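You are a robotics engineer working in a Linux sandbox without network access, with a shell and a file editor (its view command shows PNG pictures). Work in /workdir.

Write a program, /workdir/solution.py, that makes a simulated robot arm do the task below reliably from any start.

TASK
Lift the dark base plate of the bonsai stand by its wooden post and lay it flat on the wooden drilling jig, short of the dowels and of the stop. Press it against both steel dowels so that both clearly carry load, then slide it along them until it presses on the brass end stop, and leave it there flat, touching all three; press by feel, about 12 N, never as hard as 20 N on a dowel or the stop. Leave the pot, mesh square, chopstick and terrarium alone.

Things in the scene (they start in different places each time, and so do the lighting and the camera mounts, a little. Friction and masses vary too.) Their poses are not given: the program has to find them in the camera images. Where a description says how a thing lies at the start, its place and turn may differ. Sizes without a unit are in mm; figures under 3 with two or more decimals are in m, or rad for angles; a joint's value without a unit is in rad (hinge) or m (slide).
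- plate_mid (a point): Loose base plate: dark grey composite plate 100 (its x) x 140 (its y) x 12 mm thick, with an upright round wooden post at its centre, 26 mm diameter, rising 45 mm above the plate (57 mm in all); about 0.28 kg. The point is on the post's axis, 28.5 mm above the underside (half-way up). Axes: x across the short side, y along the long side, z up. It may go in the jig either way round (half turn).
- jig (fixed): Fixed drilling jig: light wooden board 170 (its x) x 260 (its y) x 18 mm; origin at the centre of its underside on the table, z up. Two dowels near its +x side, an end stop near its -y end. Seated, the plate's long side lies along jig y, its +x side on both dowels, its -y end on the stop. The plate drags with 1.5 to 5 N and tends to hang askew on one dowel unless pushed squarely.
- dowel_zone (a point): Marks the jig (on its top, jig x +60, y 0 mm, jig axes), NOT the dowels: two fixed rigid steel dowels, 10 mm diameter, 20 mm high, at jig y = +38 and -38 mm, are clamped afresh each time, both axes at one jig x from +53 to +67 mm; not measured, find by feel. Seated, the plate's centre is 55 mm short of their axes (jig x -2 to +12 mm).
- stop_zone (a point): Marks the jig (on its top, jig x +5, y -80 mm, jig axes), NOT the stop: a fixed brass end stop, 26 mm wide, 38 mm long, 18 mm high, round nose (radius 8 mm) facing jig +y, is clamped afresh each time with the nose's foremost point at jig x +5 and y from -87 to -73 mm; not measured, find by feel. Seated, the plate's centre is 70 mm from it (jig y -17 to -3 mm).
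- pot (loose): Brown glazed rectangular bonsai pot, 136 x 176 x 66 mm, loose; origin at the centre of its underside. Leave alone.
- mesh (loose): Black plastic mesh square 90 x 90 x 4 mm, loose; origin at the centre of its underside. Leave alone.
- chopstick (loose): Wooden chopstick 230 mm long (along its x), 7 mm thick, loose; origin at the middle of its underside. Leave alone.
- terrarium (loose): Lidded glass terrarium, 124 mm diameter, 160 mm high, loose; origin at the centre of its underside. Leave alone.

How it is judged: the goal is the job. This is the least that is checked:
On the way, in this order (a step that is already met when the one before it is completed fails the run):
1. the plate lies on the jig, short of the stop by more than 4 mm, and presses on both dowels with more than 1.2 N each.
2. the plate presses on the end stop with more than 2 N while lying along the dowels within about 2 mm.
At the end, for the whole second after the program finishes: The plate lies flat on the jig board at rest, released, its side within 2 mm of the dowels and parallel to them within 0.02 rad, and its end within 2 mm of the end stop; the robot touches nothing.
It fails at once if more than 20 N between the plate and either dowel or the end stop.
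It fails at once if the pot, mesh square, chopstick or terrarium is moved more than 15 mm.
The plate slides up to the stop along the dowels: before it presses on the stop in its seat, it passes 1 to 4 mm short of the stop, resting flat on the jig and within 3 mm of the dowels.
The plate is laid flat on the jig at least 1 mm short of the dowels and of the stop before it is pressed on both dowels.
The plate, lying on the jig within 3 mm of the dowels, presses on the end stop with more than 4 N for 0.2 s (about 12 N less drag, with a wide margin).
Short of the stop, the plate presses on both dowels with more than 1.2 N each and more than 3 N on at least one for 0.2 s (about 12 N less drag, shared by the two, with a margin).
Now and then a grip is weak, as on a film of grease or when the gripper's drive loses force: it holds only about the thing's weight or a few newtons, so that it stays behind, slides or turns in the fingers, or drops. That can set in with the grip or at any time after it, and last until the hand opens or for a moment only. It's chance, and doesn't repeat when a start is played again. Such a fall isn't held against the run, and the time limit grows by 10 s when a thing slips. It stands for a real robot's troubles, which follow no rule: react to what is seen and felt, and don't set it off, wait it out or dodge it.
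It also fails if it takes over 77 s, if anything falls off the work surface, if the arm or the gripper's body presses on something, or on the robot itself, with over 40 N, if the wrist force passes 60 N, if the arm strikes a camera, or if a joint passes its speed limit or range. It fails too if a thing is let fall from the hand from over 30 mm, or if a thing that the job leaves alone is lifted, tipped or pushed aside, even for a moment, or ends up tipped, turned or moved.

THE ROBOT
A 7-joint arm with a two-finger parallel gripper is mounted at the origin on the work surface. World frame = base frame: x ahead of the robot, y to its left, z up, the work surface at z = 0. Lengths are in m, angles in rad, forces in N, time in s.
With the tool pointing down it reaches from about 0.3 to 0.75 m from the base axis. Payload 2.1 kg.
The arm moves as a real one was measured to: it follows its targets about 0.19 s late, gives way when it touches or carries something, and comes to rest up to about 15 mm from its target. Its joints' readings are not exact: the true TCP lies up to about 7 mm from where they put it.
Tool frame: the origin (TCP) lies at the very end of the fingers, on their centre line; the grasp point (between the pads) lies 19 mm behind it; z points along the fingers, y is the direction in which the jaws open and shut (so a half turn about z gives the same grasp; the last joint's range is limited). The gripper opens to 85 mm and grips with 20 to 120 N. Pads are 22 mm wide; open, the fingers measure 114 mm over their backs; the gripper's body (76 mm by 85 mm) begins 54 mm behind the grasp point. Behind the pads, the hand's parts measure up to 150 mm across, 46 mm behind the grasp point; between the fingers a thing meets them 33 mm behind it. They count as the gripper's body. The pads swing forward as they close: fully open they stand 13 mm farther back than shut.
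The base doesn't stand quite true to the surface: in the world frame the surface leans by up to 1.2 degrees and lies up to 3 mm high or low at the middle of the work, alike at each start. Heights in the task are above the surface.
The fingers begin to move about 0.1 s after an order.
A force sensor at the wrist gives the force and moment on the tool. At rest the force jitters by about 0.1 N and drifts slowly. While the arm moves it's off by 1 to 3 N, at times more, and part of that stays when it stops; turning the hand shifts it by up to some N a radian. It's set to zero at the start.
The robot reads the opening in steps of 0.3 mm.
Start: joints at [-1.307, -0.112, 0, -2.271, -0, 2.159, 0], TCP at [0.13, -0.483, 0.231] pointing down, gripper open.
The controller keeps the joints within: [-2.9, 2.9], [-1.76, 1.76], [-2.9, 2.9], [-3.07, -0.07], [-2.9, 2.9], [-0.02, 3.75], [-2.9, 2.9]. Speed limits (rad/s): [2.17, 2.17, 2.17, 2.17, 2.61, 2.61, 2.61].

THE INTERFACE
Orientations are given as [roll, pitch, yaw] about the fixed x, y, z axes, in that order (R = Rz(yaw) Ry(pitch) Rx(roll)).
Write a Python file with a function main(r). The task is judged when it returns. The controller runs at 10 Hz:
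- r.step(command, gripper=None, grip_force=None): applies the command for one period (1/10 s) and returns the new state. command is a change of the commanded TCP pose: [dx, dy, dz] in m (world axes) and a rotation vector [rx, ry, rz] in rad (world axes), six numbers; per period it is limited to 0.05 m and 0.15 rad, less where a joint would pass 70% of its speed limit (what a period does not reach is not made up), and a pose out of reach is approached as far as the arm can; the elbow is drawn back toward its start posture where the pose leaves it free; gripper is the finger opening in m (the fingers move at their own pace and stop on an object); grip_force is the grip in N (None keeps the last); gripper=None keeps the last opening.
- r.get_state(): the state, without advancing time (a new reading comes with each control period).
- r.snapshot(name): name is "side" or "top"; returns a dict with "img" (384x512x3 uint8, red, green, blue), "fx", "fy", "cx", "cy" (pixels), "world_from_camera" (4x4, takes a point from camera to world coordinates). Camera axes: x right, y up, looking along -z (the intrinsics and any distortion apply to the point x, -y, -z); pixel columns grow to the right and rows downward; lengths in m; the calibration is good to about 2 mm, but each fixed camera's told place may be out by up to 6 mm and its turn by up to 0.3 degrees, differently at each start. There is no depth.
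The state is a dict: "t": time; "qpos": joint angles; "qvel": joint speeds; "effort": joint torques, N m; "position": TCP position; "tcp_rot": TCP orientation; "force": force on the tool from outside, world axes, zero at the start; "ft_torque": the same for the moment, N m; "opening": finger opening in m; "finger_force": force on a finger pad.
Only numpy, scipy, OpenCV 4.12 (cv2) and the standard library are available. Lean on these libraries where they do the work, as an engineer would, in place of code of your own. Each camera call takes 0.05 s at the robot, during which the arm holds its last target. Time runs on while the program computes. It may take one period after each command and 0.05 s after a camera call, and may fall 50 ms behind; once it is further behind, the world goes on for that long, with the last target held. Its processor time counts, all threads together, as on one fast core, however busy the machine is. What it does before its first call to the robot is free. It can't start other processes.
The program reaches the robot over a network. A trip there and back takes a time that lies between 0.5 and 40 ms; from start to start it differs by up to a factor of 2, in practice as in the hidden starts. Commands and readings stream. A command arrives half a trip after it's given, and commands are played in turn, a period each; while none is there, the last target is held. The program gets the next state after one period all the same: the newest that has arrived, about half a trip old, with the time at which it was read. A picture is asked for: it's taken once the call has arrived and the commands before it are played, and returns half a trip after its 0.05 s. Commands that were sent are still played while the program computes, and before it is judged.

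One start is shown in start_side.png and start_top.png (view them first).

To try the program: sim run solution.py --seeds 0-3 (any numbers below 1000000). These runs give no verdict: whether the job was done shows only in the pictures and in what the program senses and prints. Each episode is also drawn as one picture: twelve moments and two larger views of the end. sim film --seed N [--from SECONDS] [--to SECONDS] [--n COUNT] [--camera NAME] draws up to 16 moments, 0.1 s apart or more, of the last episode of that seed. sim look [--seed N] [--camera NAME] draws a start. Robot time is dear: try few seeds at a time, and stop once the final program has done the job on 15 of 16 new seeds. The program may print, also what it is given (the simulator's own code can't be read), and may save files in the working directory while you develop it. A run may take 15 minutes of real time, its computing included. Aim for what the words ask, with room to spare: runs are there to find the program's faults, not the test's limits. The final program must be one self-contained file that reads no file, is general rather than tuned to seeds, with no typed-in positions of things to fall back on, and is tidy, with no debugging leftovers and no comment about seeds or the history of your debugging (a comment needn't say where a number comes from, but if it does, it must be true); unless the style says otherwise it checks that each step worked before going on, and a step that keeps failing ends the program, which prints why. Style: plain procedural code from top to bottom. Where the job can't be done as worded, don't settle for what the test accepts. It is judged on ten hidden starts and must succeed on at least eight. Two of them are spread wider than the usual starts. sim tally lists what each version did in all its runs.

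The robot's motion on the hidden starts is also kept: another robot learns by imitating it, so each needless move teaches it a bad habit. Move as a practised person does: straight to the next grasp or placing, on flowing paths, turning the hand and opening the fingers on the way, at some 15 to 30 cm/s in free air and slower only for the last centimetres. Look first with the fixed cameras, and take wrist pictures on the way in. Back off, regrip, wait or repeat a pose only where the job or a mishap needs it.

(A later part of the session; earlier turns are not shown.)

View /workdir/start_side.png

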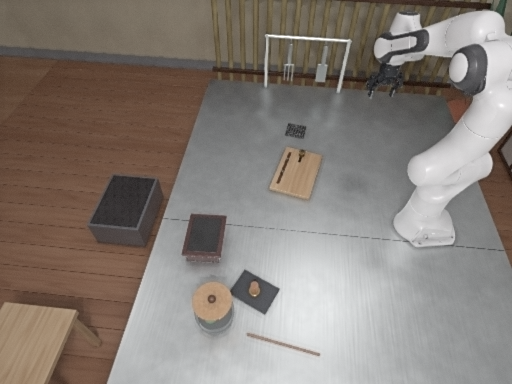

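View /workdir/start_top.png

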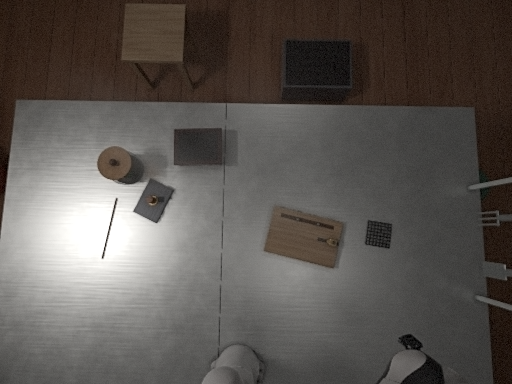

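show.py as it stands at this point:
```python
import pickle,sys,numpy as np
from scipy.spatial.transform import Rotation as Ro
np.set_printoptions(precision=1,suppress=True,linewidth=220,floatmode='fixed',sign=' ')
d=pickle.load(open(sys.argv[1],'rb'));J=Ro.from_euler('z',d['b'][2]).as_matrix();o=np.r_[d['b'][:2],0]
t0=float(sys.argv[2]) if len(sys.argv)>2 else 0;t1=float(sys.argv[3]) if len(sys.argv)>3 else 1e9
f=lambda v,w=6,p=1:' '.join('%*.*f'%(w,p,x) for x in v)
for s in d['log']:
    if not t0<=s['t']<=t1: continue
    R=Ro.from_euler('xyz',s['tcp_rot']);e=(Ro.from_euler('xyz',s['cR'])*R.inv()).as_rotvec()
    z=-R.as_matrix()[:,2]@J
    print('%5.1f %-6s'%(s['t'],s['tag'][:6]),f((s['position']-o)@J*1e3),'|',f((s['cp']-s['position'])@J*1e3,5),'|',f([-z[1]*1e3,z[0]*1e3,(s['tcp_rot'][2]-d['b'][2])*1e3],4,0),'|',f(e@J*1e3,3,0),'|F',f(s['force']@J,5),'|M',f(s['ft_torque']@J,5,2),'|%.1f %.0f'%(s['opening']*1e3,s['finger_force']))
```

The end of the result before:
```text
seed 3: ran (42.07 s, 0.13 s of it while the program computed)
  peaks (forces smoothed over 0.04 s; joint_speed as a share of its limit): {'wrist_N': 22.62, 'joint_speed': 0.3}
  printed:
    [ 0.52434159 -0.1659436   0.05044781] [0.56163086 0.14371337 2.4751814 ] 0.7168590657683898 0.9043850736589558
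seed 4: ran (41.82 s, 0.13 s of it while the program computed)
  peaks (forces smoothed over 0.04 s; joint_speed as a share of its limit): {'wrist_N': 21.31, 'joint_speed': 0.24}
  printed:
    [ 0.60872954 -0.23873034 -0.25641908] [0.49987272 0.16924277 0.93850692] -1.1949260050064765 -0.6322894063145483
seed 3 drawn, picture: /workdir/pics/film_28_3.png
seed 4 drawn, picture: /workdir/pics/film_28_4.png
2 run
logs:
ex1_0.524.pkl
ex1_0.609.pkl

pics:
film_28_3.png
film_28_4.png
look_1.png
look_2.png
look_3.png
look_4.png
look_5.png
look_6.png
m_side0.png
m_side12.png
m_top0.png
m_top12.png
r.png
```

View /workdir/pics/film_28_3.png

```bash
cd /workdir; python3 show.py logs/ex1_0.524.pkl 0 21
```

```bash
cd /workdir; python3 show.py logs/ex1_0.524.pkl 21 42
```

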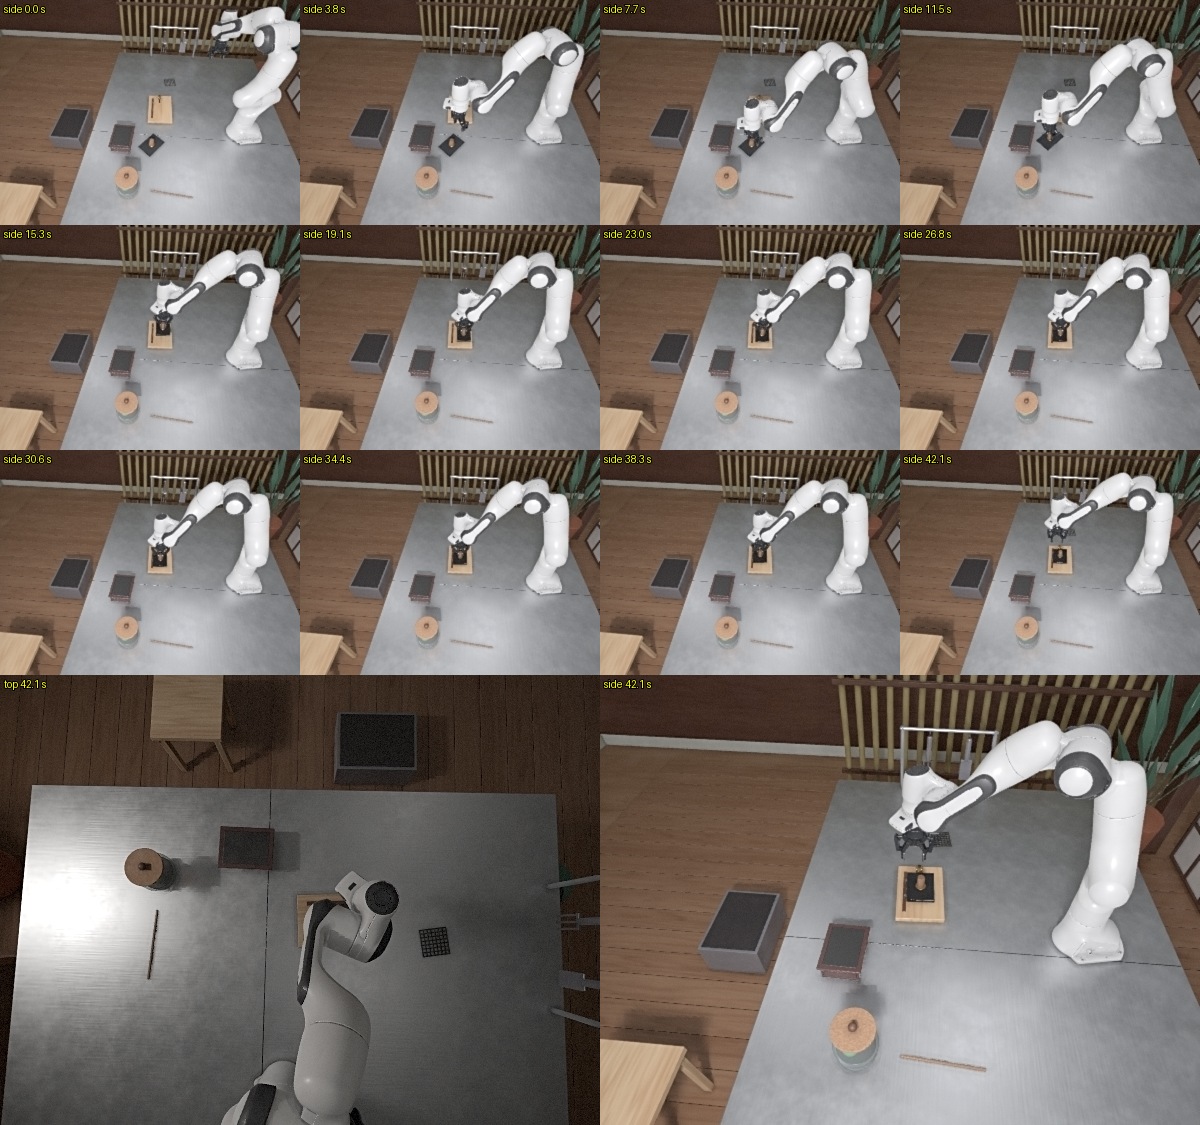

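```text
  0.4 app    -409.3 -297.0  232.2 |   0.9   1.1  -0.2 |   -2   -0 -1357 |  -0   0   4 |F  -0.0  -0.1  -0.0 |M  0.00  0.00  0.00 |85.3 0
  0.5 app    -409.2 -296.9  232.2 |   3.3   4.4  -0.8 |   -2   -0 -1357 |   0   0  16 |F  -0.2  -0.1   0.1 |M -0.01  0.01 -0.01 |75.5 0
  0.6 app    -408.3 -296.7  232.2 |   6.4   9.5  -1.8 |   -2   -0 -1355 |   0  -0  33 |F  -0.5  -0.3   0.3 |M -0.02  0.03 -0.00 |70.0 0
  0.7 app    -405.4 -295.6  231.7 |   9.1  15.6  -2.6 |   -1    0 -1348 |  -1  -1  53 |F  -0.4  -0.3   0.3 |M -0.05  0.03 -0.01 |70.0 0
  0.8 app    -400.7 -292.1  230.0 |  11.3  21.1  -2.6 |    3    2 -1331 |  -5  -2  69 |F  -0.5  -0.6  -0.1 |M -0.06  0.03 -0.01 |70.0 0
  0.9 app    -394.7 -285.7  227.7 |  13.5  25.5  -2.4 |    8    4 -1306 | -10  -5  83 |F  -0.0   0.3  -0.3 |M -0.07  0.02 -0.00 |70.0 0
  1.0 app    -387.5 -276.8  225.6 |  15.7  28.9  -2.5 |   13    7 -1273 | -15  -8  95 |F  -0.3  -0.3  -0.3 |M -0.07  0.01 -0.01 |70.0 0
  1.1 app    -379.1 -266.1  223.7 |  17.9  31.9  -3.2 |   17   10 -1234 | -18 -12 107 |F  -0.2   0.1  -1.0 |M -0.07  0.00 -0.00 |70.0 0
  1.2 app    -369.6 -254.0  221.7 |  19.9  35.1  -4.0 |   17   14 -1189 | -18 -15 117 |F   0.1   0.1  -0.4 |M -0.08 -0.00 -0.01 |70.0 0
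  1.3 app    -359.1 -240.5  219.4 |  22.0  38.0  -4.7 |   16   18 -1137 | -17 -19 125 |F  -0.4  -1.0  -0.1 |M -0.08 -0.01 -0.01 |70.0 0
  1.4 app    -347.4 -225.5  216.6 |  23.8  40.5  -5.2 |   15   21 -1081 | -16 -23 134 |F  -0.6  -1.2   0.9 |M -0.08 -0.01 -0.00 |70.0 0
  1.5 app    -334.4 -208.9  213.6 |  25.0  42.5  -5.6 |   15   23 -1021 | -15 -24 142 |F   0.7  -0.4   0.0 |M -0.08 -0.02 -0.01 |70.0 0
  1.6 app    -320.5 -191.1  210.4 |  25.9  44.1  -6.0 |   14   23 -957 | -14 -25 149 |F  -0.7  -1.2  -0.7 |M -0.08 -0.01  0.00 |70.0 0
  1.7 app    -305.8 -172.1  207.0 |  26.8  45.4  -6.4 |   14   24 -890 | -13 -26 155 |F  -0.8   0.3   0.4 |M -0.07 -0.02 -0.01 |70.0 0
  1.8 app    -290.6 -152.2  203.5 |  27.5  46.4  -6.8 |   13   24 -819 | -12 -26 161 |F  -0.1  -0.8   0.8 |M -0.09 -0.02 -0.00 |70.0 0
  1.9 app    -274.8 -131.4  199.9 |  28.2  47.2  -7.2 |   11   25 -745 | -11 -26 166 |F  -0.5  -1.1   0.2 |M -0.08 -0.01 -0.01 |70.0 0
  2.0 app    -258.7 -109.9  196.2 |  28.9  47.6  -7.6 |    9   25 -669 |  -8 -26 170 |F   0.4  -1.2  -0.1 |M -0.08 -0.02 -0.00 |70.0 0
  2.1 app    -242.3  -87.8  192.5 |  29.6  47.9  -8.0 |    7   24 -590 |  -6 -25 173 |F  -1.7   0.2   0.3 |M -0.08 -0.02  0.00 |70.0 0
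  2.2 app    -225.7  -65.3  188.7 |  30.2  47.9  -8.4 |    4   23 -510 |  -3 -25 176 |F  -1.1  -0.0  -0.2 |M -0.07 -0.02 -0.01 |70.0 0
  2.3 app    -209.0  -42.6  185.0 |  30.8  47.8  -8.9 |    1   22 -429 |   0 -23 178 |F   0.9  -0.0  -0.8 |M -0.09 -0.05 -0.00 |70.0 0
  2.4 app    -192.9  -19.6  182.1 |  32.0  47.5 -10.2 |   -4   20 -348 |   5 -20 179 |F  -0.1   0.7  -0.5 |M -0.07 -0.04 -0.00 |70.0 0
  2.5 app    -177.1    3.4  180.0 |  33.4  47.0 -12.3 |  -10   16 -265 |  11 -16 179 |F  -1.4  -0.0   1.2 |M -0.05 -0.01 -0.01 |70.0 0
  2.6 app    -161.8   26.2  176.8 |  35.2  46.5 -13.3 |  -17   12 -183 |  17 -11 178 |F  -1.0   0.2   0.5 |M -0.05 -0.04 -0.00 |70.0 0
  2.7 app    -147.6   49.0  172.3 |  37.8  45.7 -12.9 |  -22    8 -101 |  22  -7 177 |F   0.2   0.3  -1.6 |M -0.05  0.02  0.00 |70.0 0
  2.8 app    -132.7   71.7  168.2 |  39.3  44.4 -12.7 |  -23    4  -21 |  23  -3 175 |F  -0.4   0.3   0.3 |M -0.05  0.02 -0.00 |70.0 0
  2.9 app    -116.8   94.4  164.7 |  39.5  42.7 -13.1 |  -19   -0   56 |  19   1 175 |F  -0.6  -0.5  -0.2 |M -0.07  0.01  0.01 |70.0 0
  3.0 app    -100.8  116.9  161.5 |  38.9  40.5 -13.7 |  -13   -4  132 |  12   5 173 |F  -0.6  -0.4  -0.6 |M -0.06  0.00 -0.00 |70.0 0
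  3.1 app     -85.2  137.9  158.4 |  38.3  39.0 -14.2 |  -10   -6  207 |   9   6 170 |F  -1.6  -0.8  -0.2 |M -0.08  0.00  0.00 |70.0 0
  3.2 app     -70.2  157.8  155.2 |  37.4  37.6 -14.4 |   -9   -6  280 |   9   6 164 |F  -1.5   0.4  -0.7 |M -0.10 -0.01  0.00 |70.0 0
  3.3 app     -55.8  176.8  151.8 |  36.4  36.2 -14.2 |   -9   -5  351 |   8   5 157 |F  -0.3  -0.0  -0.1 |M -0.10 -0.01 -0.00 |70.0 0
  3.4 app     -41.9  194.9  148.4 |  35.1  34.4 -13.9 |   -8   -4  419 |   8   4 150 |F  -1.1  -1.1  -0.7 |M -0.10 -0.03  0.00 |70.0 0
  3.5 app     -28.6  212.1  145.0 |  33.4  32.4 -13.4 |   -7   -3  483 |   7   4 141 |F  -1.5   0.1  -0.4 |M -0.10 -0.02  0.01 |70.0 0
  3.6 app     -15.7  228.4  141.8 |  31.0  29.9 -12.7 |   -6   -4  543 |   6   5 132 |F  -1.5   0.2   0.4 |M -0.12 -0.03  0.00 |70.0 0
  3.7 app      -3.4  244.0  138.5 |  28.2  26.7 -11.7 |   -4   -6  599 |   4   7 121 |F  -0.6  -0.5   0.1 |M -0.13 -0.04 -0.01 |70.0 0
  3.8 app       7.9  258.8  135.4 |  25.1  22.6 -10.6 |   -1   -9  650 |   0   9 109 |F  -0.9   0.0   0.1 |M -0.11 -0.03 -0.00 |70.0 0
  3.9 app      18.3  272.2  132.5 |  21.6  18.3  -9.3 |    2  -12  695 |  -3  12  97 |F  -1.2   0.6  -0.5 |M -0.12 -0.04  0.01 |70.0 0
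  4.0 app      27.6  283.5  129.7 |  17.8  14.2  -7.9 |    6  -16  735 |  -6  15  84 |F  -0.9  -0.4   0.2 |M -0.12 -0.04  0.01 |70.0 0
  4.1 app      35.7  292.8  127.2 |  13.8  10.2  -6.4 |    9  -18  768 | -10  18  70 |F  -0.7  -1.0   0.4 |M -0.13 -0.04  0.00 |70.0 0
  4.2 app      42.4  300.2  125.0 |   9.6   6.1  -4.8 |   12  -21  794 | -12  20  55 |F  -0.3  -0.2  -0.4 |M -0.14 -0.05  0.00 |70.0 0
  4.3 app      47.3  305.6  123.1 |   5.5   1.8  -3.1 |   14  -21  814 | -14  21  40 |F  -0.5  -0.3  -0.3 |M -0.14 -0.04  0.01 |70.0 0
  4.4 h        50.6  308.9  121.7 |   2.3  -1.5  -1.7 |   14  -20  826 | -15  20  28 |F  -0.9  -0.7  -0.3 |M -0.14 -0.04 -0.00 |70.0 0
  4.5 h        52.6  309.9  120.9 |   0.3  -2.5  -0.9 |   13  -20  833 | -13  20  21 |F  -1.3  -0.2   0.0 |M -0.15 -0.04  0.01 |70.0 0
  4.6 h        53.6  309.4  120.5 |  -0.7  -2.0  -0.5 |   11  -20  837 | -11  20  17 |F  -1.2  -0.2  -0.3 |M -0.17 -0.02 -0.00 |70.0 0
  4.7 h        54.1  308.5  120.3 |  -1.3  -1.1  -0.3 |    7  -21  839 |  -8  21  15 |F  -1.2  -0.3   0.1 |M -0.17 -0.02  0.00 |70.0 0
  4.8 h        54.5  307.7  120.1 |  -1.7  -0.4  -0.1 |    4  -22  840 |  -5  22  14 |F  -1.2  -0.1  -0.3 |M -0.16 -0.01  0.00 |70.0 0
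  4.9 h        54.8  307.2  119.9 |  -1.9   0.2   0.1 |    1  -22  842 |  -2  22  12 |F  -1.1  -0.1  -0.2 |M -0.16 -0.02  0.01 |70.0 0
  5.1 servo    55.1  306.5  119.5 |  -2.8   0.9   0.6 |   -4  -23  844 |   4  23  10 |F  -1.1  -0.3  -0.1 |M -0.14 -0.01 -0.01 |70.0 0
  5.2 servo    55.2  306.4  119.4 |  -3.4   1.3   0.8 |   -5  -23  845 |   5  23   9 |F  -1.0  -0.2   0.0 |M -0.14 -0.01  0.00 |70.0 0
  5.3 servo    55.2  305.9  119.1 |  -4.0   2.0   1.3 |   -7  -23  846 |   7  23   8 |F  -1.0  -0.3  -0.3 |M -0.14 -0.02 -0.00 |70.0 0
  5.4 servo    55.1  305.8  118.7 |  -4.4   2.5   1.8 |   -8  -22  846 |   8  22   8 |F  -1.1  -0.3  -0.1 |M -0.14 -0.01  0.01 |70.0 0
  5.5 servo    54.8  306.1  118.4 |  -4.7   2.5   2.5 |   -8  -21  846 |   8  21   8 |F  -0.9  -0.4  -0.3 |M -0.14 -0.02  0.00 |70.0 0
  5.6 servo    54.6  306.7  118.1 |  -5.0   2.3   3.2 |   -8  -21  847 |   8  21   7 |F  -1.0  -0.3  -0.1 |M -0.13 -0.02  0.00 |70.0 0
  5.7 servo    54.3  307.2  117.8 |  -5.1   1.9   4.0 |   -8  -20  847 |   8  20   7 |F  -1.1  -0.3  -0.1 |M -0.13 -0.02 -0.00 |70.0 0
  5.8 servo    54.1  307.7  117.5 |  -5.3   1.5   4.9 |   -8  -19  847 |   8  19   7 |F  -1.0  -0.3  -0.1 |M -0.13 -0.02  0.01 |70.0 0
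  5.9 servo    54.0  308.0  117.3 |  -5.5   1.1   5.7 |   -8  -19  847 |   8  19   7 |F  -1.0  -0.2  -0.2 |M -0.13 -0.01  0.00 |70.0 0
  6.0 servo    54.0  308.2  117.2 |  -5.8   0.8   6.4 |   -8  -19  847 |   8  19   7 |F  -1.1  -0.3  -0.2 |M -0.13 -0.02  0.00 |70.0 0
  6.1 desc     54.1  308.2  117.4 |  -5.9   0.8   5.0 |   -8  -19  847 |   7  19   7 |F  -1.0  -0.4  -0.1 |M -0.13 -0.02  0.00 |70.0 0
  6.2 desc     54.2  308.0  117.7 |  -6.0   0.9   1.3 |   -8  -19  847 |   8  19   7 |F  -0.8  -0.3   0.1 |M -0.14 -0.02  0.00 |70.0 0
  6.3 desc     54.2  307.8  117.5 |  -5.9   1.1  -3.7 |   -8  -19  847 |   8  19   7 |F  -1.0  -0.2   0.1 |M -0.14 -0.03  0.00 |70.0 0
  6.4 desc     54.1  307.5  117.3 |  -5.9   1.4 -10.3 |   -9  -19  847 |   9  19   7 |F  -0.9  -0.3   0.0 |M -0.13 -0.02  0.00 |70.0 0
  6.5 desc     53.5  307.2  115.8 |  -5.3   1.8 -16.8 |  -11  -16  847 |  11  16   7 |F  -0.9  -0.4   0.5 |M -0.12 -0.05 -0.00 |70.0 0
  6.6 desc     51.6  306.7  111.5 |  -3.4   2.3 -21.3 |  -14   -9  847 |  14   9   7 |F  -0.8  -0.2   1.0 |M -0.12 -0.05  0.00 |70.0 0
  6.7 desc     49.7  306.4  104.7 |  -1.5   2.6 -23.8 |  -15   -1  847 |  15   1   7 |F  -1.1   0.3   0.1 |M -0.12 -0.04  0.01 |70.0 0
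  6.8 desc     49.1  306.4   96.0 |  -0.9   2.5 -24.6 |  -14    1  847 |  14  -1   7 |F  -0.8  -0.2  -0.4 |M -0.12 -0.05  0.00 |70.0 0
  6.9 desc     48.8  306.6   86.2 |  -0.6   2.3 -24.1 |  -13    3  847 |  13  -3   7 |F  -0.9  -0.6  -0.6 |M -0.12 -0.06 -0.00 |70.0 0
  7.0 desc     48.6  306.8   76.1 |  -0.4   2.2 -22.8 |  -12    4  847 |  12  -4   7 |F  -0.3  -0.5  -0.5 |M -0.13 -0.07  0.01 |70.0 0
  7.1 desc     48.4  306.9   66.4 |  -0.2   2.0 -21.1 |  -11    5  847 |  11  -5   7 |F  -0.4  -0.4   0.1 |M -0.12 -0.06  0.00 |70.0 0
  7.2 desc     48.4  307.1   57.4 |  -0.2   1.9 -18.9 |  -10    6  847 |  10  -6   7 |F  -1.1  -0.6  -0.3 |M -0.13 -0.07  0.00 |70.0 0
  7.3 desc     48.3  307.2   49.3 |  -0.0   1.8 -16.0 |   -9    6  847 |   9  -6   7 |F  -1.3  -0.6  -0.4 |M -0.13 -0.07 -0.00 |70.0 0
  7.4 desc     48.0  307.2   42.3 |   0.2   1.8 -12.4 |   -9    7  847 |   9  -7   7 |F  -1.2  -0.5  -0.5 |M -0.13 -0.07  0.00 |70.0 0
  7.5 desc     47.7  307.1   36.7 |   0.5   1.9  -8.1 |  -10    7  847 |  10  -7   7 |F  -0.8  -0.5  -0.2 |M -0.13 -0.06 -0.00 |70.0 0
  7.6 h        47.4  306.9   33.0 |   0.8   2.0  -4.4 |  -10    8  847 |  10  -8   7 |F  -1.1  -0.5  -0.4 |M -0.13 -0.07  0.00 |70.0 0
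  7.7 h        47.2  306.7   31.3 |   1.0   2.2  -2.6 |  -11    8  847 |  11  -8   6 |F  -1.1  -0.4  -0.4 |M -0.13 -0.07  0.00 |70.0 0
  7.8 h        47.3  306.6   31.0 |   0.9   2.4  -2.4 |  -13    8  848 |  13  -8   6 |F  -1.0  -0.4   0.0 |M -0.12 -0.08 -0.00 |70.0 0
  7.9 h        47.4  306.5   31.0 |   0.8   2.4  -2.4 |  -13    7  848 |  13  -7   6 |F  -1.1  -0.2  -0.1 |M -0.13 -0.06 -0.01 |70.0 0
  8.0 servo    47.4  306.6   31.0 |   2.2   2.6  -4.6 |  -13    7  848 |  13  -7   6 |F  -1.0  -0.3  -0.0 |M -0.12 -0.07 -0.00 |70.0 0
  8.1 servo    47.5  306.5   30.9 |   3.5   2.8  -6.8 |  -13    7  848 |  13  -7   6 |F  -1.0  -0.4   0.2 |M -0.12 -0.06 -0.00 |70.0 0
  8.2 servo    47.7  306.5   30.4 |   4.6   3.1  -8.4 |  -13    6  848 |  13  -6   6 |F  -1.1  -0.7   0.1 |M -0.12 -0.07 -0.00 |70.0 0
  8.3 servo    47.8  306.4   28.8 |   5.8   3.4  -9.0 |  -13    6  848 |  13  -6   6 |F  -1.2  -0.2   0.3 |M -0.13 -0.06 -0.00 |70.0 0
  8.4 servo    48.0  306.4   26.7 |   6.9   3.6  -8.5 |  -13    6  848 |  13  -6   6 |F  -1.3  -0.8   0.3 |M -0.13 -0.06 -0.00 |70.0 0
  8.5 servo    48.7  306.6   24.5 |   7.3   3.7  -7.5 |  -13    6  848 |  13  -6   6 |F  -1.2  -0.5  -0.3 |M -0.13 -0.06  0.00 |70.0 0
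  8.6 servo    49.8  306.7   22.6 |   7.3   3.7  -6.2 |  -13    7  848 |  13  -7   6 |F  -0.9  -0.3  -0.2 |M -0.12 -0.06  0.01 |70.0 0
  8.7 servo    51.1  307.0   21.2 |   6.8   3.6  -5.0 |  -13    7  848 |  13  -7   6 |F  -1.1  -0.2  -0.1 |M -0.12 -0.06  0.00 |70.0 0
  8.9 grip     53.6  307.6   19.9 |   4.3   3.0  -3.7 |  -12    6  848 |  13  -6   6 |F  -1.0  -0.5  -0.2 |M -0.12 -0.07  0.00 |70.0 0
  9.0 grip     54.0  307.7   19.9 |   3.9   2.9  -3.7 |  -12    6  848 |  12  -6   6 |F  -1.0  -0.3  -0.2 |M -0.12 -0.07  0.00 |59.5 0
  9.1 grip     54.1  307.7   19.9 |   3.8   2.9  -3.7 |  -12    5  848 |  12  -5   6 |F  -1.1  -0.4  -0.2 |M -0.12 -0.07  0.01 |44.5 0
  9.2 grip     54.1  307.7   19.9 |   3.7   2.9  -3.7 |  -12    6  848 |  12  -5   6 |F  -1.0  -0.3  -0.3 |M -0.12 -0.07  0.01 |29.1 0
  9.3 grip     55.2  307.9   20.6 |   2.6   2.7  -4.4 |  -12    3  847 |  12  -3   7 |F  -0.5  -0.1  -1.2 |M -0.12 -0.27  0.01 |24.5 69
  9.4 grip     55.2  308.0   20.5 |   2.7   2.6  -4.3 |  -12    3  848 |  12  -3   6 |F  -2.1  -0.3   1.4 |M -0.28  0.04 -0.03 |24.5 69
  9.5 grip     55.2  308.0   20.4 |   2.7   2.6  -4.2 |  -13    3  848 |  13  -3   6 |F  -2.1  -0.6   1.5 |M -0.31  0.04 -0.01 |24.5 69
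  9.6 grip     55.2  308.0   20.4 |   2.7   2.6  -4.2 |  -13    3  848 |  13  -3   6 |F  -2.2  -0.3   1.9 |M -0.32  0.09 -0.02 |24.5 69
  9.7 grip     55.2  308.0   20.4 |   2.7   2.6  -4.2 |  -13    3  848 |  13  -3   6 |F  -2.3  -0.4   1.9 |M -0.31  0.09 -0.02 |24.5 69
  9.8 grip     55.2  308.0   20.4 |   2.6   2.6  -4.2 |  -13    3  848 |  13  -3   6 |F  -2.3  -0.4   1.8 |M -0.32  0.10 -0.02 |24.5 69
  9.9 grip     55.2  308.0   20.4 |   2.6   2.6  -4.2 |  -13    3  847 |  13  -3   6 |F  -2.3  -0.4   1.9 |M -0.32  0.10 -0.02 |24.5 69
 10.0 grip     55.3  308.0   20.4 |   2.6   2.6  -4.2 |  -13    3  847 |  13  -3   6 |F  -2.3  -0.5   2.0 |M -0.33  0.11 -0.02 |24.5 69
 10.1 lift     55.3  308.0   20.4 |   2.6   2.6  -1.9 |  -13    3  847 |  13  -3   7 |F  -2.3  -0.5   2.0 |M -0.33  0.11 -0.02 |24.5 69
 10.2 lift     55.3  308.0   20.5 |   2.5   2.6   4.6 |  -13    3  847 |  13  -3   7 |F  -2.0  -0.4   1.0 |M -0.30  0.08 -0.03 |24.5 69
 10.3 lift     55.6  308.0   20.6 |   2.3   2.6  13.9 |  -12    3  847 |  12  -3   7 |F  -1.7  -0.5  -2.2 |M -0.22  0.01 -0.02 |24.5 69
 10.4 lift     56.4  308.2   21.2 |   1.4   2.4  24.9 |  -11    2  847 |  11  -1   6 |F  -1.7  -0.6  -3.9 |M -0.14 -0.03  0.00 |24.5 69
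 10.5 lift     58.8  308.8   24.5 |  -1.0   1.8  34.2 |   -9   -4  848 |   9   4   6 |F  -1.3  -0.3  -4.1 |M -0.13 -0.08 -0.00 |24.5 69
 10.6 lift     61.1  309.1   32.1 |  -3.2   1.5  39.2 |   -8   -9  848 |   8   9   6 |F  -1.2  -0.8  -5.1 |M -0.14 -0.06 -0.00 |24.5 69
 10.7 lift     62.5  309.2   43.7 |  -4.7   1.4  39.1 |   -9  -10  847 |   9  10   6 |F  -0.2  -0.3  -4.5 |M -0.14 -0.05  0.00 |24.5 69
 10.8 lift     63.5  309.3   57.5 |  -5.7   1.3  34.9 |   -9  -11  847 |   9  11   7 |F  -1.3   0.3  -3.2 |M -0.14 -0.05  0.00 |24.5 69
 10.9 lift     64.0  309.4   71.0 |  -6.1   1.3  27.9 |  -10  -12  847 |   9  12   7 |F  -1.1  -0.3  -2.6 |M -0.13 -0.05  0.00 |24.5 69
 11.0 lift     63.9  309.4   82.1 |  -6.0   1.2  19.1 |  -10  -14  847 |  10  14   7 |F  -1.3  -0.4  -2.4 |M -0.14 -0.02  0.01 |24.5 69
 11.1 h        63.8  309.4   89.8 |  -5.9   1.2  11.4 |  -10  -15  847 |  10  15   7 |F  -0.8   0.1  -3.0 |M -0.13 -0.03 -0.00 |24.5 69
 11.2 h        63.8  309.5   93.4 |  -6.0   1.2   7.8 |  -10  -16  847 |  10  16   7 |F  -1.1  -0.2  -2.5 |M -0.13 -0.03 -0.01 |24.5 69
 11.3 h        63.8  309.5   93.9 |  -5.9   1.2   7.3 |  -10  -16  847 |  10  16   7 |F  -1.2  -0.4  -3.9 |M -0.13 -0.02 -0.00 |24.5 69
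 11.4 h        63.6  309.3   93.8 |  -5.7   1.3   7.4 |  -10  -16  847 |  10  16   7 |F  -1.2  -0.4  -3.3 |M -0.14 -0.01 -0.00 |24.5 69
 11.5 h        63.5  309.2   93.8 |  -5.7   1.4   7.4 |  -10  -15  847 |  10  15   7 |F  -1.0  -0.4  -3.5 |M -0.13 -0.03  0.00 |24.5 69
 11.6 h        63.5  309.2   93.8 |  -5.7   1.4   7.4 |  -10  -15  847 |  10  15   7 |F  -1.1  -0.3  -3.5 |M -0.14 -0.02  0.00 |24.5 69
 11.7 carry    63.5  309.2   93.8 |  -6.0   0.1   7.4 |  -10  -15  847 |  10  15  10 |F  -1.1  -0.3  -3.2 |M -0.14 -0.02  0.00 |24.5 69
 11.8 carry    63.6  309.0   93.8 |  -7.1  -3.7   7.4 |  -10  -15  848 |  10  15  19 |F  -1.1  -0.1  -3.5 |M -0.10 -0.01  0.00 |24.5 69
 11.9 carry    63.8  307.8   93.8 |  -8.9  -8.9   7.4 |  -11  -15  853 |  10  15  29 |F  -0.8   0.1  -3.2 |M -0.08 -0.03 -0.00 |24.5 69
 12.0 carry    63.9  304.8   93.4 | -11.2 -14.4   7.8 |  -12  -15  863 |  12  15  40 |F  -0.9  -0.0  -3.3 |M -0.07 -0.05 -0.00 |24.5 69
 12.1 carry    63.2  299.5   92.3 | -13.2 -19.6   8.9 |  -14  -12  879 |  14  12  50 |F  -0.7   0.4  -2.9 |M -0.05 -0.07  0.00 |24.5 69
 12.2 carry    61.3  291.6   91.1 | -14.5 -23.9  10.1 |  -16   -7  899 |  16   8  59 |F  -1.3   0.2  -2.8 |M -0.04 -0.07  0.01 |24.5 69
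 12.3 carry    58.7  280.9   90.5 | -15.3 -26.8  10.7 |  -17   -3  923 |  17   3  68 |F  -0.6   0.4  -2.9 |M -0.05 -0.09 -0.01 |24.5 69
 12.4 carry    55.3  267.8   90.5 | -15.8 -28.6  10.7 |  -18    2  951 |  19  -2  76 |F  -0.7   0.0  -3.7 |M -0.07 -0.10  0.00 |24.5 69
 12.5 carry    51.4  253.0   90.9 | -15.9 -29.8  10.3 |  -19    7  983 |  20  -6  82 |F  -1.0  -0.7  -2.6 |M -0.08 -0.12 -0.00 |24.5 69
 12.6 carry    46.8  237.3   91.4 | -15.6 -30.7   9.8 |  -20   12 1018 |  20 -11  88 |F  -0.9  -0.7  -3.2 |M -0.10 -0.12  0.00 |24.5 69
 12.7 carry    41.8  220.8   91.8 | -15.0 -31.5   9.4 |  -20   17 1056 |  21 -16  92 |F  -0.3   0.9  -2.8 |M -0.10 -0.13  0.00 |24.5 69
 12.8 carry    36.8  203.7   92.2 | -14.6 -32.1   9.0 |  -20   20 1096 |  21 -19  95 |F  -1.1  -0.5  -3.6 |M -0.10 -0.13  0.01 |24.5 69
 12.9 carry    32.0  186.2   92.4 | -14.3 -32.3   8.8 |  -19   22 1137 |  20 -21  97 |F   0.0   0.2  -3.8 |M -0.11 -0.16  0.00 |24.5 69
 13.0 carry    27.0  168.4   92.5 | -13.9 -32.1   8.7 |  -18   23 1179 |  19 -22  98 |F  -0.3  -0.4  -2.7 |M -0.12 -0.15 -0.00 |24.5 69
 13.1 carry    22.0  150.5   92.5 | -13.3 -31.5   8.7 |  -18   23 1221 |  19 -22  97 |F  -1.4  -1.0  -2.7 |M -0.14 -0.15 -0.00 |24.5 69
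 13.2 carry    17.0  132.8   92.6 | -12.5 -30.5   8.6 |  -17   24 1264 |  18 -23  95 |F  -1.8  -0.6  -3.1 |M -0.14 -0.16 -0.00 |24.5 69
 13.3 carry    12.0  115.5   92.7 | -11.7 -29.1   8.5 |  -16   25 1305 |  17 -24  92 |F  -1.3  -1.0  -2.2 |M -0.15 -0.16 -0.00 |24.5 69
 13.4 carry     7.2   98.9   92.9 | -10.7 -27.3   8.3 |  -15   25 1346 |  17 -24  88 |F  -1.4  -1.1  -2.4 |M -0.17 -0.16  0.01 |24.5 69
 13.5 carry     2.7   83.1   93.0 |  -9.7 -25.2   8.2 |  -15   26 1384 |  16 -25  83 |F  -0.9  -1.4  -4.3 |M -0.17 -0.16  0.01 |24.5 69
 13.6 carry    -1.5   68.4   93.2 |  -8.6 -22.7   8.0 |  -14   26 1420 |  15 -25  76 |F  -1.1  -1.7  -3.7 |M -0.19 -0.17  0.01 |24.5 69
 13.7 carry    -5.4   55.0   93.3 |  -7.4 -19.8   7.9 |  -13   26 1453 |  14 -26  68 |F  -1.5  -1.1  -3.7 |M -0.19 -0.16  0.01 |24.5 69
 13.8 carry    -8.8   43.2   93.3 |  -6.2 -16.4   7.9 |  -12   26 1483 |  13 -26  59 |F  -0.6  -1.9  -3.0 |M -0.20 -0.17  0.01 |24.5 69
 13.9 carry   -11.8   33.1   93.4 |  -4.8 -12.7   7.8 |  -12   27 1509 |  12 -26  49 |F  -1.0  -0.9  -3.4 |M -0.21 -0.17  0.01 |24.5 69
 14.0 carry   -14.4   25.0   93.4 |  -3.2  -8.6   7.8 |  -11   27 1530 |  12 -26  38 |F  -1.9  -0.6  -2.9 |M -0.21 -0.16  0.02 |24.5 69
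 14.1 carry   -16.5   19.0   93.4 |  -1.5  -4.0   7.8 |  -11   27 1546 |  11 -26  25 |F  -1.7  -0.7  -3.1 |M -0.21 -0.17  0.01 |24.5 69
 14.2 h       -17.8   15.3   93.4 |  -0.2  -0.3   7.8 |  -10   27 1556 |  11 -27  15 |F  -0.9  -1.4  -3.0 |M -0.22 -0.17  0.01 |24.5 69
 14.3 h       -18.3   13.7   93.4 |   0.3   1.3   7.8 |  -10   27 1561 |  10 -27  10 |F  -1.0  -0.9  -3.3 |M -0.20 -0.17  0.01 |24.5 69
 14.4 h       -18.4   13.5   93.4 |   0.4   1.5   7.8 |  -10   27 1563 |  10 -27   8 |F  -0.7  -0.6  -3.2 |M -0.15 -0.19 -0.00 |24.5 69
 14.5 h       -18.4   13.6   93.4 |   0.4   1.4   7.8 |  -10   27 1564 |  10 -27   7 |F  -0.7  -0.6  -3.4 |M -0.16 -0.18  0.01 |24.5 69
 14.6 servo   -18.3   13.8   93.4 |   0.4   1.6   9.5 |  -10   27 1565 |  10 -27   6 |F  -0.9  -0.8  -3.2 |M -0.16 -0.19  0.00 |24.5 69
 14.7 servo   -18.1   14.1   93.5 |   0.3   1.6  11.1 |  -10   26 1565 |  10 -26   6 |F  -1.1  -0.7  -3.3 |M -0.16 -0.17  0.00 |24.5 69
 14.8 servo   -17.7   14.4   94.1 |  -0.1   1.4  12.1 |  -10   25 1566 |  10 -25   5 |F  -1.0  -0.6  -3.3 |M -0.15 -0.17  0.01 |24.5 69
 14.9 servo   -17.1   14.6   95.3 |  -0.8   1.4  12.3 |  -10   23 1566 |  10 -23   5 |F  -1.2  -0.8  -3.3 |M -0.16 -0.17  0.00 |24.5 69
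 15.0 servo   -16.3   14.7   96.9 |  -1.8   1.4  11.9 |  -11   20 1566 |  11 -20   4 |F  -1.3  -0.9  -3.5 |M -0.16 -0.17  0.01 |24.5 69
 15.1 servo   -15.6   14.7   98.5 |  -2.9   1.5  11.1 |  -11   17 1567 |  11 -17   4 |F  -0.8  -0.9  -3.1 |M -0.15 -0.16  0.01 |24.5 69
 15.2 servo   -15.0   14.5   99.8 |  -4.1   1.7  10.2 |  -11   14 1566 |  11 -14   4 |F  -1.2  -0.8  -3.1 |M -0.15 -0.15  0.00 |24.5 69
 15.3 servo   -14.6   14.4  100.7 |  -5.2   2.0   9.3 |  -11   12 1566 |  11 -12   5 |F  -1.0  -0.7  -3.1 |M -0.16 -0.16  0.00 |24.5 69
 15.6 desc    -15.3   14.5  101.2 |  -4.5   1.9   7.5 |  -11   12 1565 |  11 -12   5 |F  -0.8  -0.8  -3.2 |M -0.16 -0.15  0.00 |24.5 69
 15.7 desc    -15.7   14.6  101.0 |  -4.1   1.8   4.4 |  -10   12 1565 |  10 -12   5 |F  -0.5  -0.9  -3.0 |M -0.16 -0.16  0.00 |24.5 69
 15.8 desc    -16.5   15.0  100.3 |  -3.3   1.4  -0.0 |  -10   14 1565 |  10 -14   5 |F  -0.5  -1.0  -3.2 |M -0.16 -0.18 -0.01 |24.5 69
 15.9 desc    -18.2   15.7   99.0 |  -1.7   0.7  -4.8 |   -8   17 1566 |   8 -17   5 |F  -0.9  -0.8  -3.4 |M -0.16 -0.18  0.01 |24.5 69
 16.0 desc    -20.2   16.4   96.9 |   0.3  -0.0  -9.3 |   -7   19 1566 |   7 -19   5 |F  -0.8  -0.9  -2.8 |M -0.15 -0.15  0.01 |24.5 69
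 16.1 desc    -21.4   16.9   93.2 |   1.5  -0.5 -12.3 |   -7   18 1566 |   7 -18   5 |F  -1.5  -0.9  -3.1 |M -0.15 -0.16 -0.00 |24.5 69
 16.2 desc    -22.2   17.2   87.6 |   2.3  -0.8 -12.9 |   -8   18 1566 |   8 -18   5 |F  -1.0  -0.5  -3.1 |M -0.15 -0.16  0.01 |24.5 69
 16.3 desc    -22.7   17.3   80.9 |   2.8  -0.9 -11.2 |   -8   18 1566 |   8 -18   5 |F  -0.8  -0.7  -2.4 |M -0.16 -0.16  0.00 |24.5 69
 16.4 desc    -22.9   17.4   74.2 |   3.1  -1.0  -8.0 |   -8   19 1566 |   8 -19   5 |F  -1.1  -1.2  -3.1 |M -0.16 -0.16  0.01 |24.5 69
 16.5 desc    -23.0   17.3   68.5 |   3.2  -1.0  -3.5 |   -8   20 1566 |   8 -20   4 |F  -1.1  -0.9  -3.2 |M -0.16 -0.18  0.01 |24.5 69
 16.6 h       -23.2   17.4   64.3 |   3.3  -1.0   0.7 |   -7   21 1567 |   7 -21   4 |F  -0.9  -0.8  -3.5 |M -0.16 -0.18  0.01 |24.5 69
 16.7 h       -23.4   17.4   62.2 |   3.5  -1.1   2.8 |   -7   22 1567 |   7 -22   4 |F  -1.1  -0.7  -3.3 |M -0.16 -0.17  0.00 |24.5 69
 16.8 h       -23.4   17.5   61.8 |   3.6  -1.1   3.3 |   -7   22 1566 |   7 -22   4 |F  -1.0  -0.7  -2.9 |M -0.15 -0.15  0.00 |24.5 69
 16.9 h       -23.3   17.5   61.8 |   3.4  -1.1   3.2 |   -6   21 1566 |   6 -21   4 |F  -1.1  -0.8  -3.2 |M -0.17 -0.18  0.01 |24.5 69
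 17.0 h       -23.3   17.5   61.8 |   3.4  -1.2   3.2 |   -6   21 1566 |   6 -21   4 |F  -1.0  -0.8  -3.0 |M -0.16 -0.17  0.01 |24.5 69
 17.1 touch   -23.2   17.6   61.8 |   3.4  -1.2   2.2 |   -6   21 1566 |   6 -21   5 |F  -1.0  -0.8  -3.2 |M -0.17 -0.17  0.01 |24.5 69
 17.2 touch   -23.2   17.6   61.8 |   3.3  -1.2   1.2 |   -6   21 1566 |   6 -21   5 |F  -0.9  -0.7  -3.1 |M -0.16 -0.17  0.01 |24.5 69
 17.3 touch   -23.1   17.6   61.8 |   3.2  -1.2   0.2 |   -6   20 1566 |   6 -20   5 |F  -1.0  -0.8  -3.1 |M -0.16 -0.16  0.00 |24.5 69
 17.4 touch   -22.9   17.6   61.5 |   3.0  -1.2  -0.5 |   -6   20 1566 |   6 -20   5 |F  -1.0  -0.8  -3.0 |M -0.16 -0.17  0.01 |24.5 69
 17.5 touch   -22.8   17.6   60.8 |   2.9  -1.2  -0.8 |   -6   20 1566 |   6 -20   5 |F  -1.0  -0.8  -3.1 |M -0.17 -0.16  0.01 |24.5 69
 17.6 touch   -22.8   17.6   59.8 |   2.9  -1.2  -0.8 |   -5   20 1566 |   6 -19   5 |F  -1.1  -0.7  -3.0 |M -0.17 -0.18 -0.00 |24.5 69
 17.7 touch   -22.8   17.6   58.7 |   2.9  -1.2  -0.6 |   -5   20 1566 |   5 -20   5 |F  -0.9  -1.0  -3.1 |M -0.16 -0.17  0.00 |24.5 69
 17.8 touch   -22.8   17.6   57.5 |   2.9  -1.3  -0.5 |   -5   20 1566 |   5 -20   5 |F  -0.5  -0.7  -3.0 |M -0.16 -0.17  0.00 |24.5 69
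 17.9 touch   -22.8   17.7   56.5 |   2.9  -1.3  -0.5 |   -5   20 1566 |   5 -20   5 |F  -1.0  -0.6  -3.0 |M -0.16 -0.17 -0.00 |24.5 69
 18.0 touch   -22.8   17.7   55.5 |   2.9  -1.3  -0.5 |   -5   20 1566 |   5 -20   5 |F  -0.9  -0.8  -2.9 |M -0.17 -0.16  0.01 |24.5 69
 18.1 touch   -22.8   17.7   54.5 |   2.9  -1.3  -0.5 |   -5   20 1566 |   5 -20   5 |F  -1.0  -0.8  -3.0 |M -0.16 -0.17  0.01 |24.5 69
 18.2 touch   -22.7   17.7   53.5 |   2.9  -1.3  -0.5 |   -5   19 1566 |   5 -19   5 |F  -0.8  -1.1  -2.8 |M -0.17 -0.16  0.00 |24.5 69
 18.3 touch   -22.7   17.7   52.5 |   2.9  -1.3  -0.5 |   -5   19 1566 |   5 -19   5 |F  -0.7  -0.7  -3.0 |M -0.16 -0.17  0.00 |24.5 69
 18.4 touch   -22.7   17.7   51.5 |   2.8  -1.4  -0.5 |   -4   19 1566 |   5 -19   5 |F  -0.7  -0.5  -2.9 |M -0.17 -0.17  0.00 |24.5 69
 18.5 touch   -22.7   17.8   50.5 |   2.8  -1.4  -0.5 |   -4   19 1566 |   4 -19   5 |F  -0.8  -0.7  -3.1 |M -0.17 -0.17  0.00 |24.5 69
 18.6 touch   -22.7   17.8   49.5 |   2.8  -1.4  -0.5 |   -4   19 1566 |   4 -19   5 |F  -0.7  -0.7  -3.1 |M -0.17 -0.17 -0.00 |24.5 69
 18.7 touch   -22.7   17.8   48.5 |   2.8  -1.4  -0.5 |   -4   19 1566 |   4 -19   5 |F  -0.9  -0.6  -3.1 |M -0.16 -0.17 -0.00 |24.5 69
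 18.8 touch   -22.7   17.8   47.6 |   2.8  -1.4  -0.5 |   -4   19 1566 |   4 -19   5 |F  -0.9  -0.6  -3.2 |M -0.16 -0.17  0.00 |24.5 69
 18.9 touch   -22.7   17.8   46.6 |   2.8  -1.4  -0.5 |   -4   19 1566 |   4 -19   5 |F  -0.8  -0.5  -3.1 |M -0.16 -0.17  0.00 |24.5 69
 19.0 touch   -22.7   17.8   45.6 |   2.8  -1.5  -0.5 |   -4   19 1566 |   4 -19   5 |F  -0.7  -0.6  -2.9 |M -0.17 -0.16  0.00 |24.5 69
 19.1 touch   -22.7   17.9   44.6 |   2.8  -1.5  -0.5 |   -4   19 1566 |   4 -19   5 |F  -0.8  -0.9  -2.9 |M -0.17 -0.17  0.01 |24.5 69
 19.2 touch   -22.7   17.9   43.6 |   2.8  -1.5  -0.5 |   -4   19 1566 |   4 -19   5 |F  -0.8  -0.7  -3.3 |M -0.17 -0.17  0.00 |24.5 69
 19.3 touch   -22.7   17.9   42.6 |   2.9  -1.5  -0.5 |   -4   19 1566 |   4 -19   5 |F  -1.0  -0.8  -2.8 |M -0.17 -0.17  0.00 |24.5 69
 19.4 touch   -22.7   17.9   41.6 |   2.9  -1.5  -0.5 |   -4   19 1566 |   4 -19   5 |F  -1.1  -1.1  -2.9 |M -0.17 -0.17  0.01 |24.5 69
 19.5 touch   -22.8   17.9   40.6 |   2.9  -1.5  -0.5 |   -4   19 1566 |   4 -19   5 |F  -0.9  -0.8  -3.1 |M -0.16 -0.17  0.01 |24.5 69
 19.6 touch   -22.8   17.9   39.6 |   2.9  -1.6  -0.6 |   -4   19 1566 |   4 -19   5 |F  -0.7  -0.7  -2.9 |M -0.17 -0.16  0.00 |24.5 69
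 19.7 touch   -22.6   17.9   38.9 |   2.7  -1.5  -0.9 |   -4   18 1566 |   4 -18   5 |F  -1.4  -0.6  -1.2 |M -0.25 -0.11 -0.02 |24.5 69
 19.8 touch   -22.2   17.8   39.0 |   2.4  -1.4  -1.9 |   -4   17 1566 |   4 -17   5 |F  -1.0  -0.7  -1.8 |M -0.19 -0.13 -0.01 |24.5 69
 19.9 touch   -22.0   17.7   38.8 |   2.2  -1.3  -2.7 |   -4   16 1566 |   4 -16   5 |F  -1.2  -0.5  -1.0 |M -0.23 -0.09 -0.02 |24.5 69
 20.0 touch   -21.7   17.6   38.6 |   1.9  -1.2  -3.6 |   -5   15 1566 |   5 -15   5 |F  -1.6  -0.5  -0.4 |M -0.22 -0.09 -0.02 |24.5 69
 20.1 touch   -21.5   17.5   38.5 |   1.6  -1.1  -4.5 |   -5   14 1566 |   5 -14   5 |F  -1.7  -0.1   0.1 |M -0.25 -0.06 -0.03 |24.5 69
 20.2 touch   -21.2   17.4   38.3 |   1.3  -1.1  -5.3 |   -5   13 1566 |   5 -13   5 |F  -1.8  -0.3   0.3 |M -0.26 -0.05 -0.03 |24.5 69
 20.3 touch   -20.9   17.3   38.2 |   1.0  -1.0  -6.2 |   -5   12 1566 |   6 -12   5 |F  -2.0  -0.3   1.1 |M -0.27 -0.03 -0.03 |24.5 69
 20.4 touch   -20.6   17.2   38.1 |   0.7  -0.9  -7.0 |   -6   11 1566 |   6 -11   5 |F  -2.2  -0.1   1.4 |M -0.28 -0.01 -0.04 |24.5 69
 20.5 touch   -20.3   17.2   37.9 |   0.4  -0.8  -7.9 |   -6   10 1566 |   6 -10   5 |F  -2.0  -0.1   1.9 |M -0.30  0.01 -0.05 |24.5 69
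 20.6 touch   -20.0   17.1   37.8 |   0.1  -0.7  -8.7 |   -6    9 1566 |   6  -9   5 |F  -2.3   0.1   2.5 |M -0.31  0.02 -0.05 |24.5 69
 20.7 touch   -19.7   17.0   37.6 |  -0.1  -0.6  -9.6 |   -7    8 1566 |   7  -8   5 |F  -2.5  -0.1   2.9 |M -0.32  0.04 -0.06 |24.5 70
 20.8 touch   -19.4   16.9   37.5 |  -0.4  -0.5 -10.5 |   -7    7 1566 |   7  -7   5 |F  -2.7  -0.0   3.5 |M -0.34  0.05 -0.06 |24.5 70
 20.9 h       -19.1   16.8   37.4 |  -0.7  -0.4 -10.3 |   -7    6 1566 |   7  -6   5 |F  -2.7  -0.1   4.0 |M -0.35  0.07 -0.06 |24.5 70
 21.0 h       -18.9   16.7   37.3 |  -0.9  -0.4 -10.3 |   -8    5 1566 |   8  -5   5 |F  -2.7   0.2   4.2 |M -0.36  0.07 -0.07 |24.5 70
```

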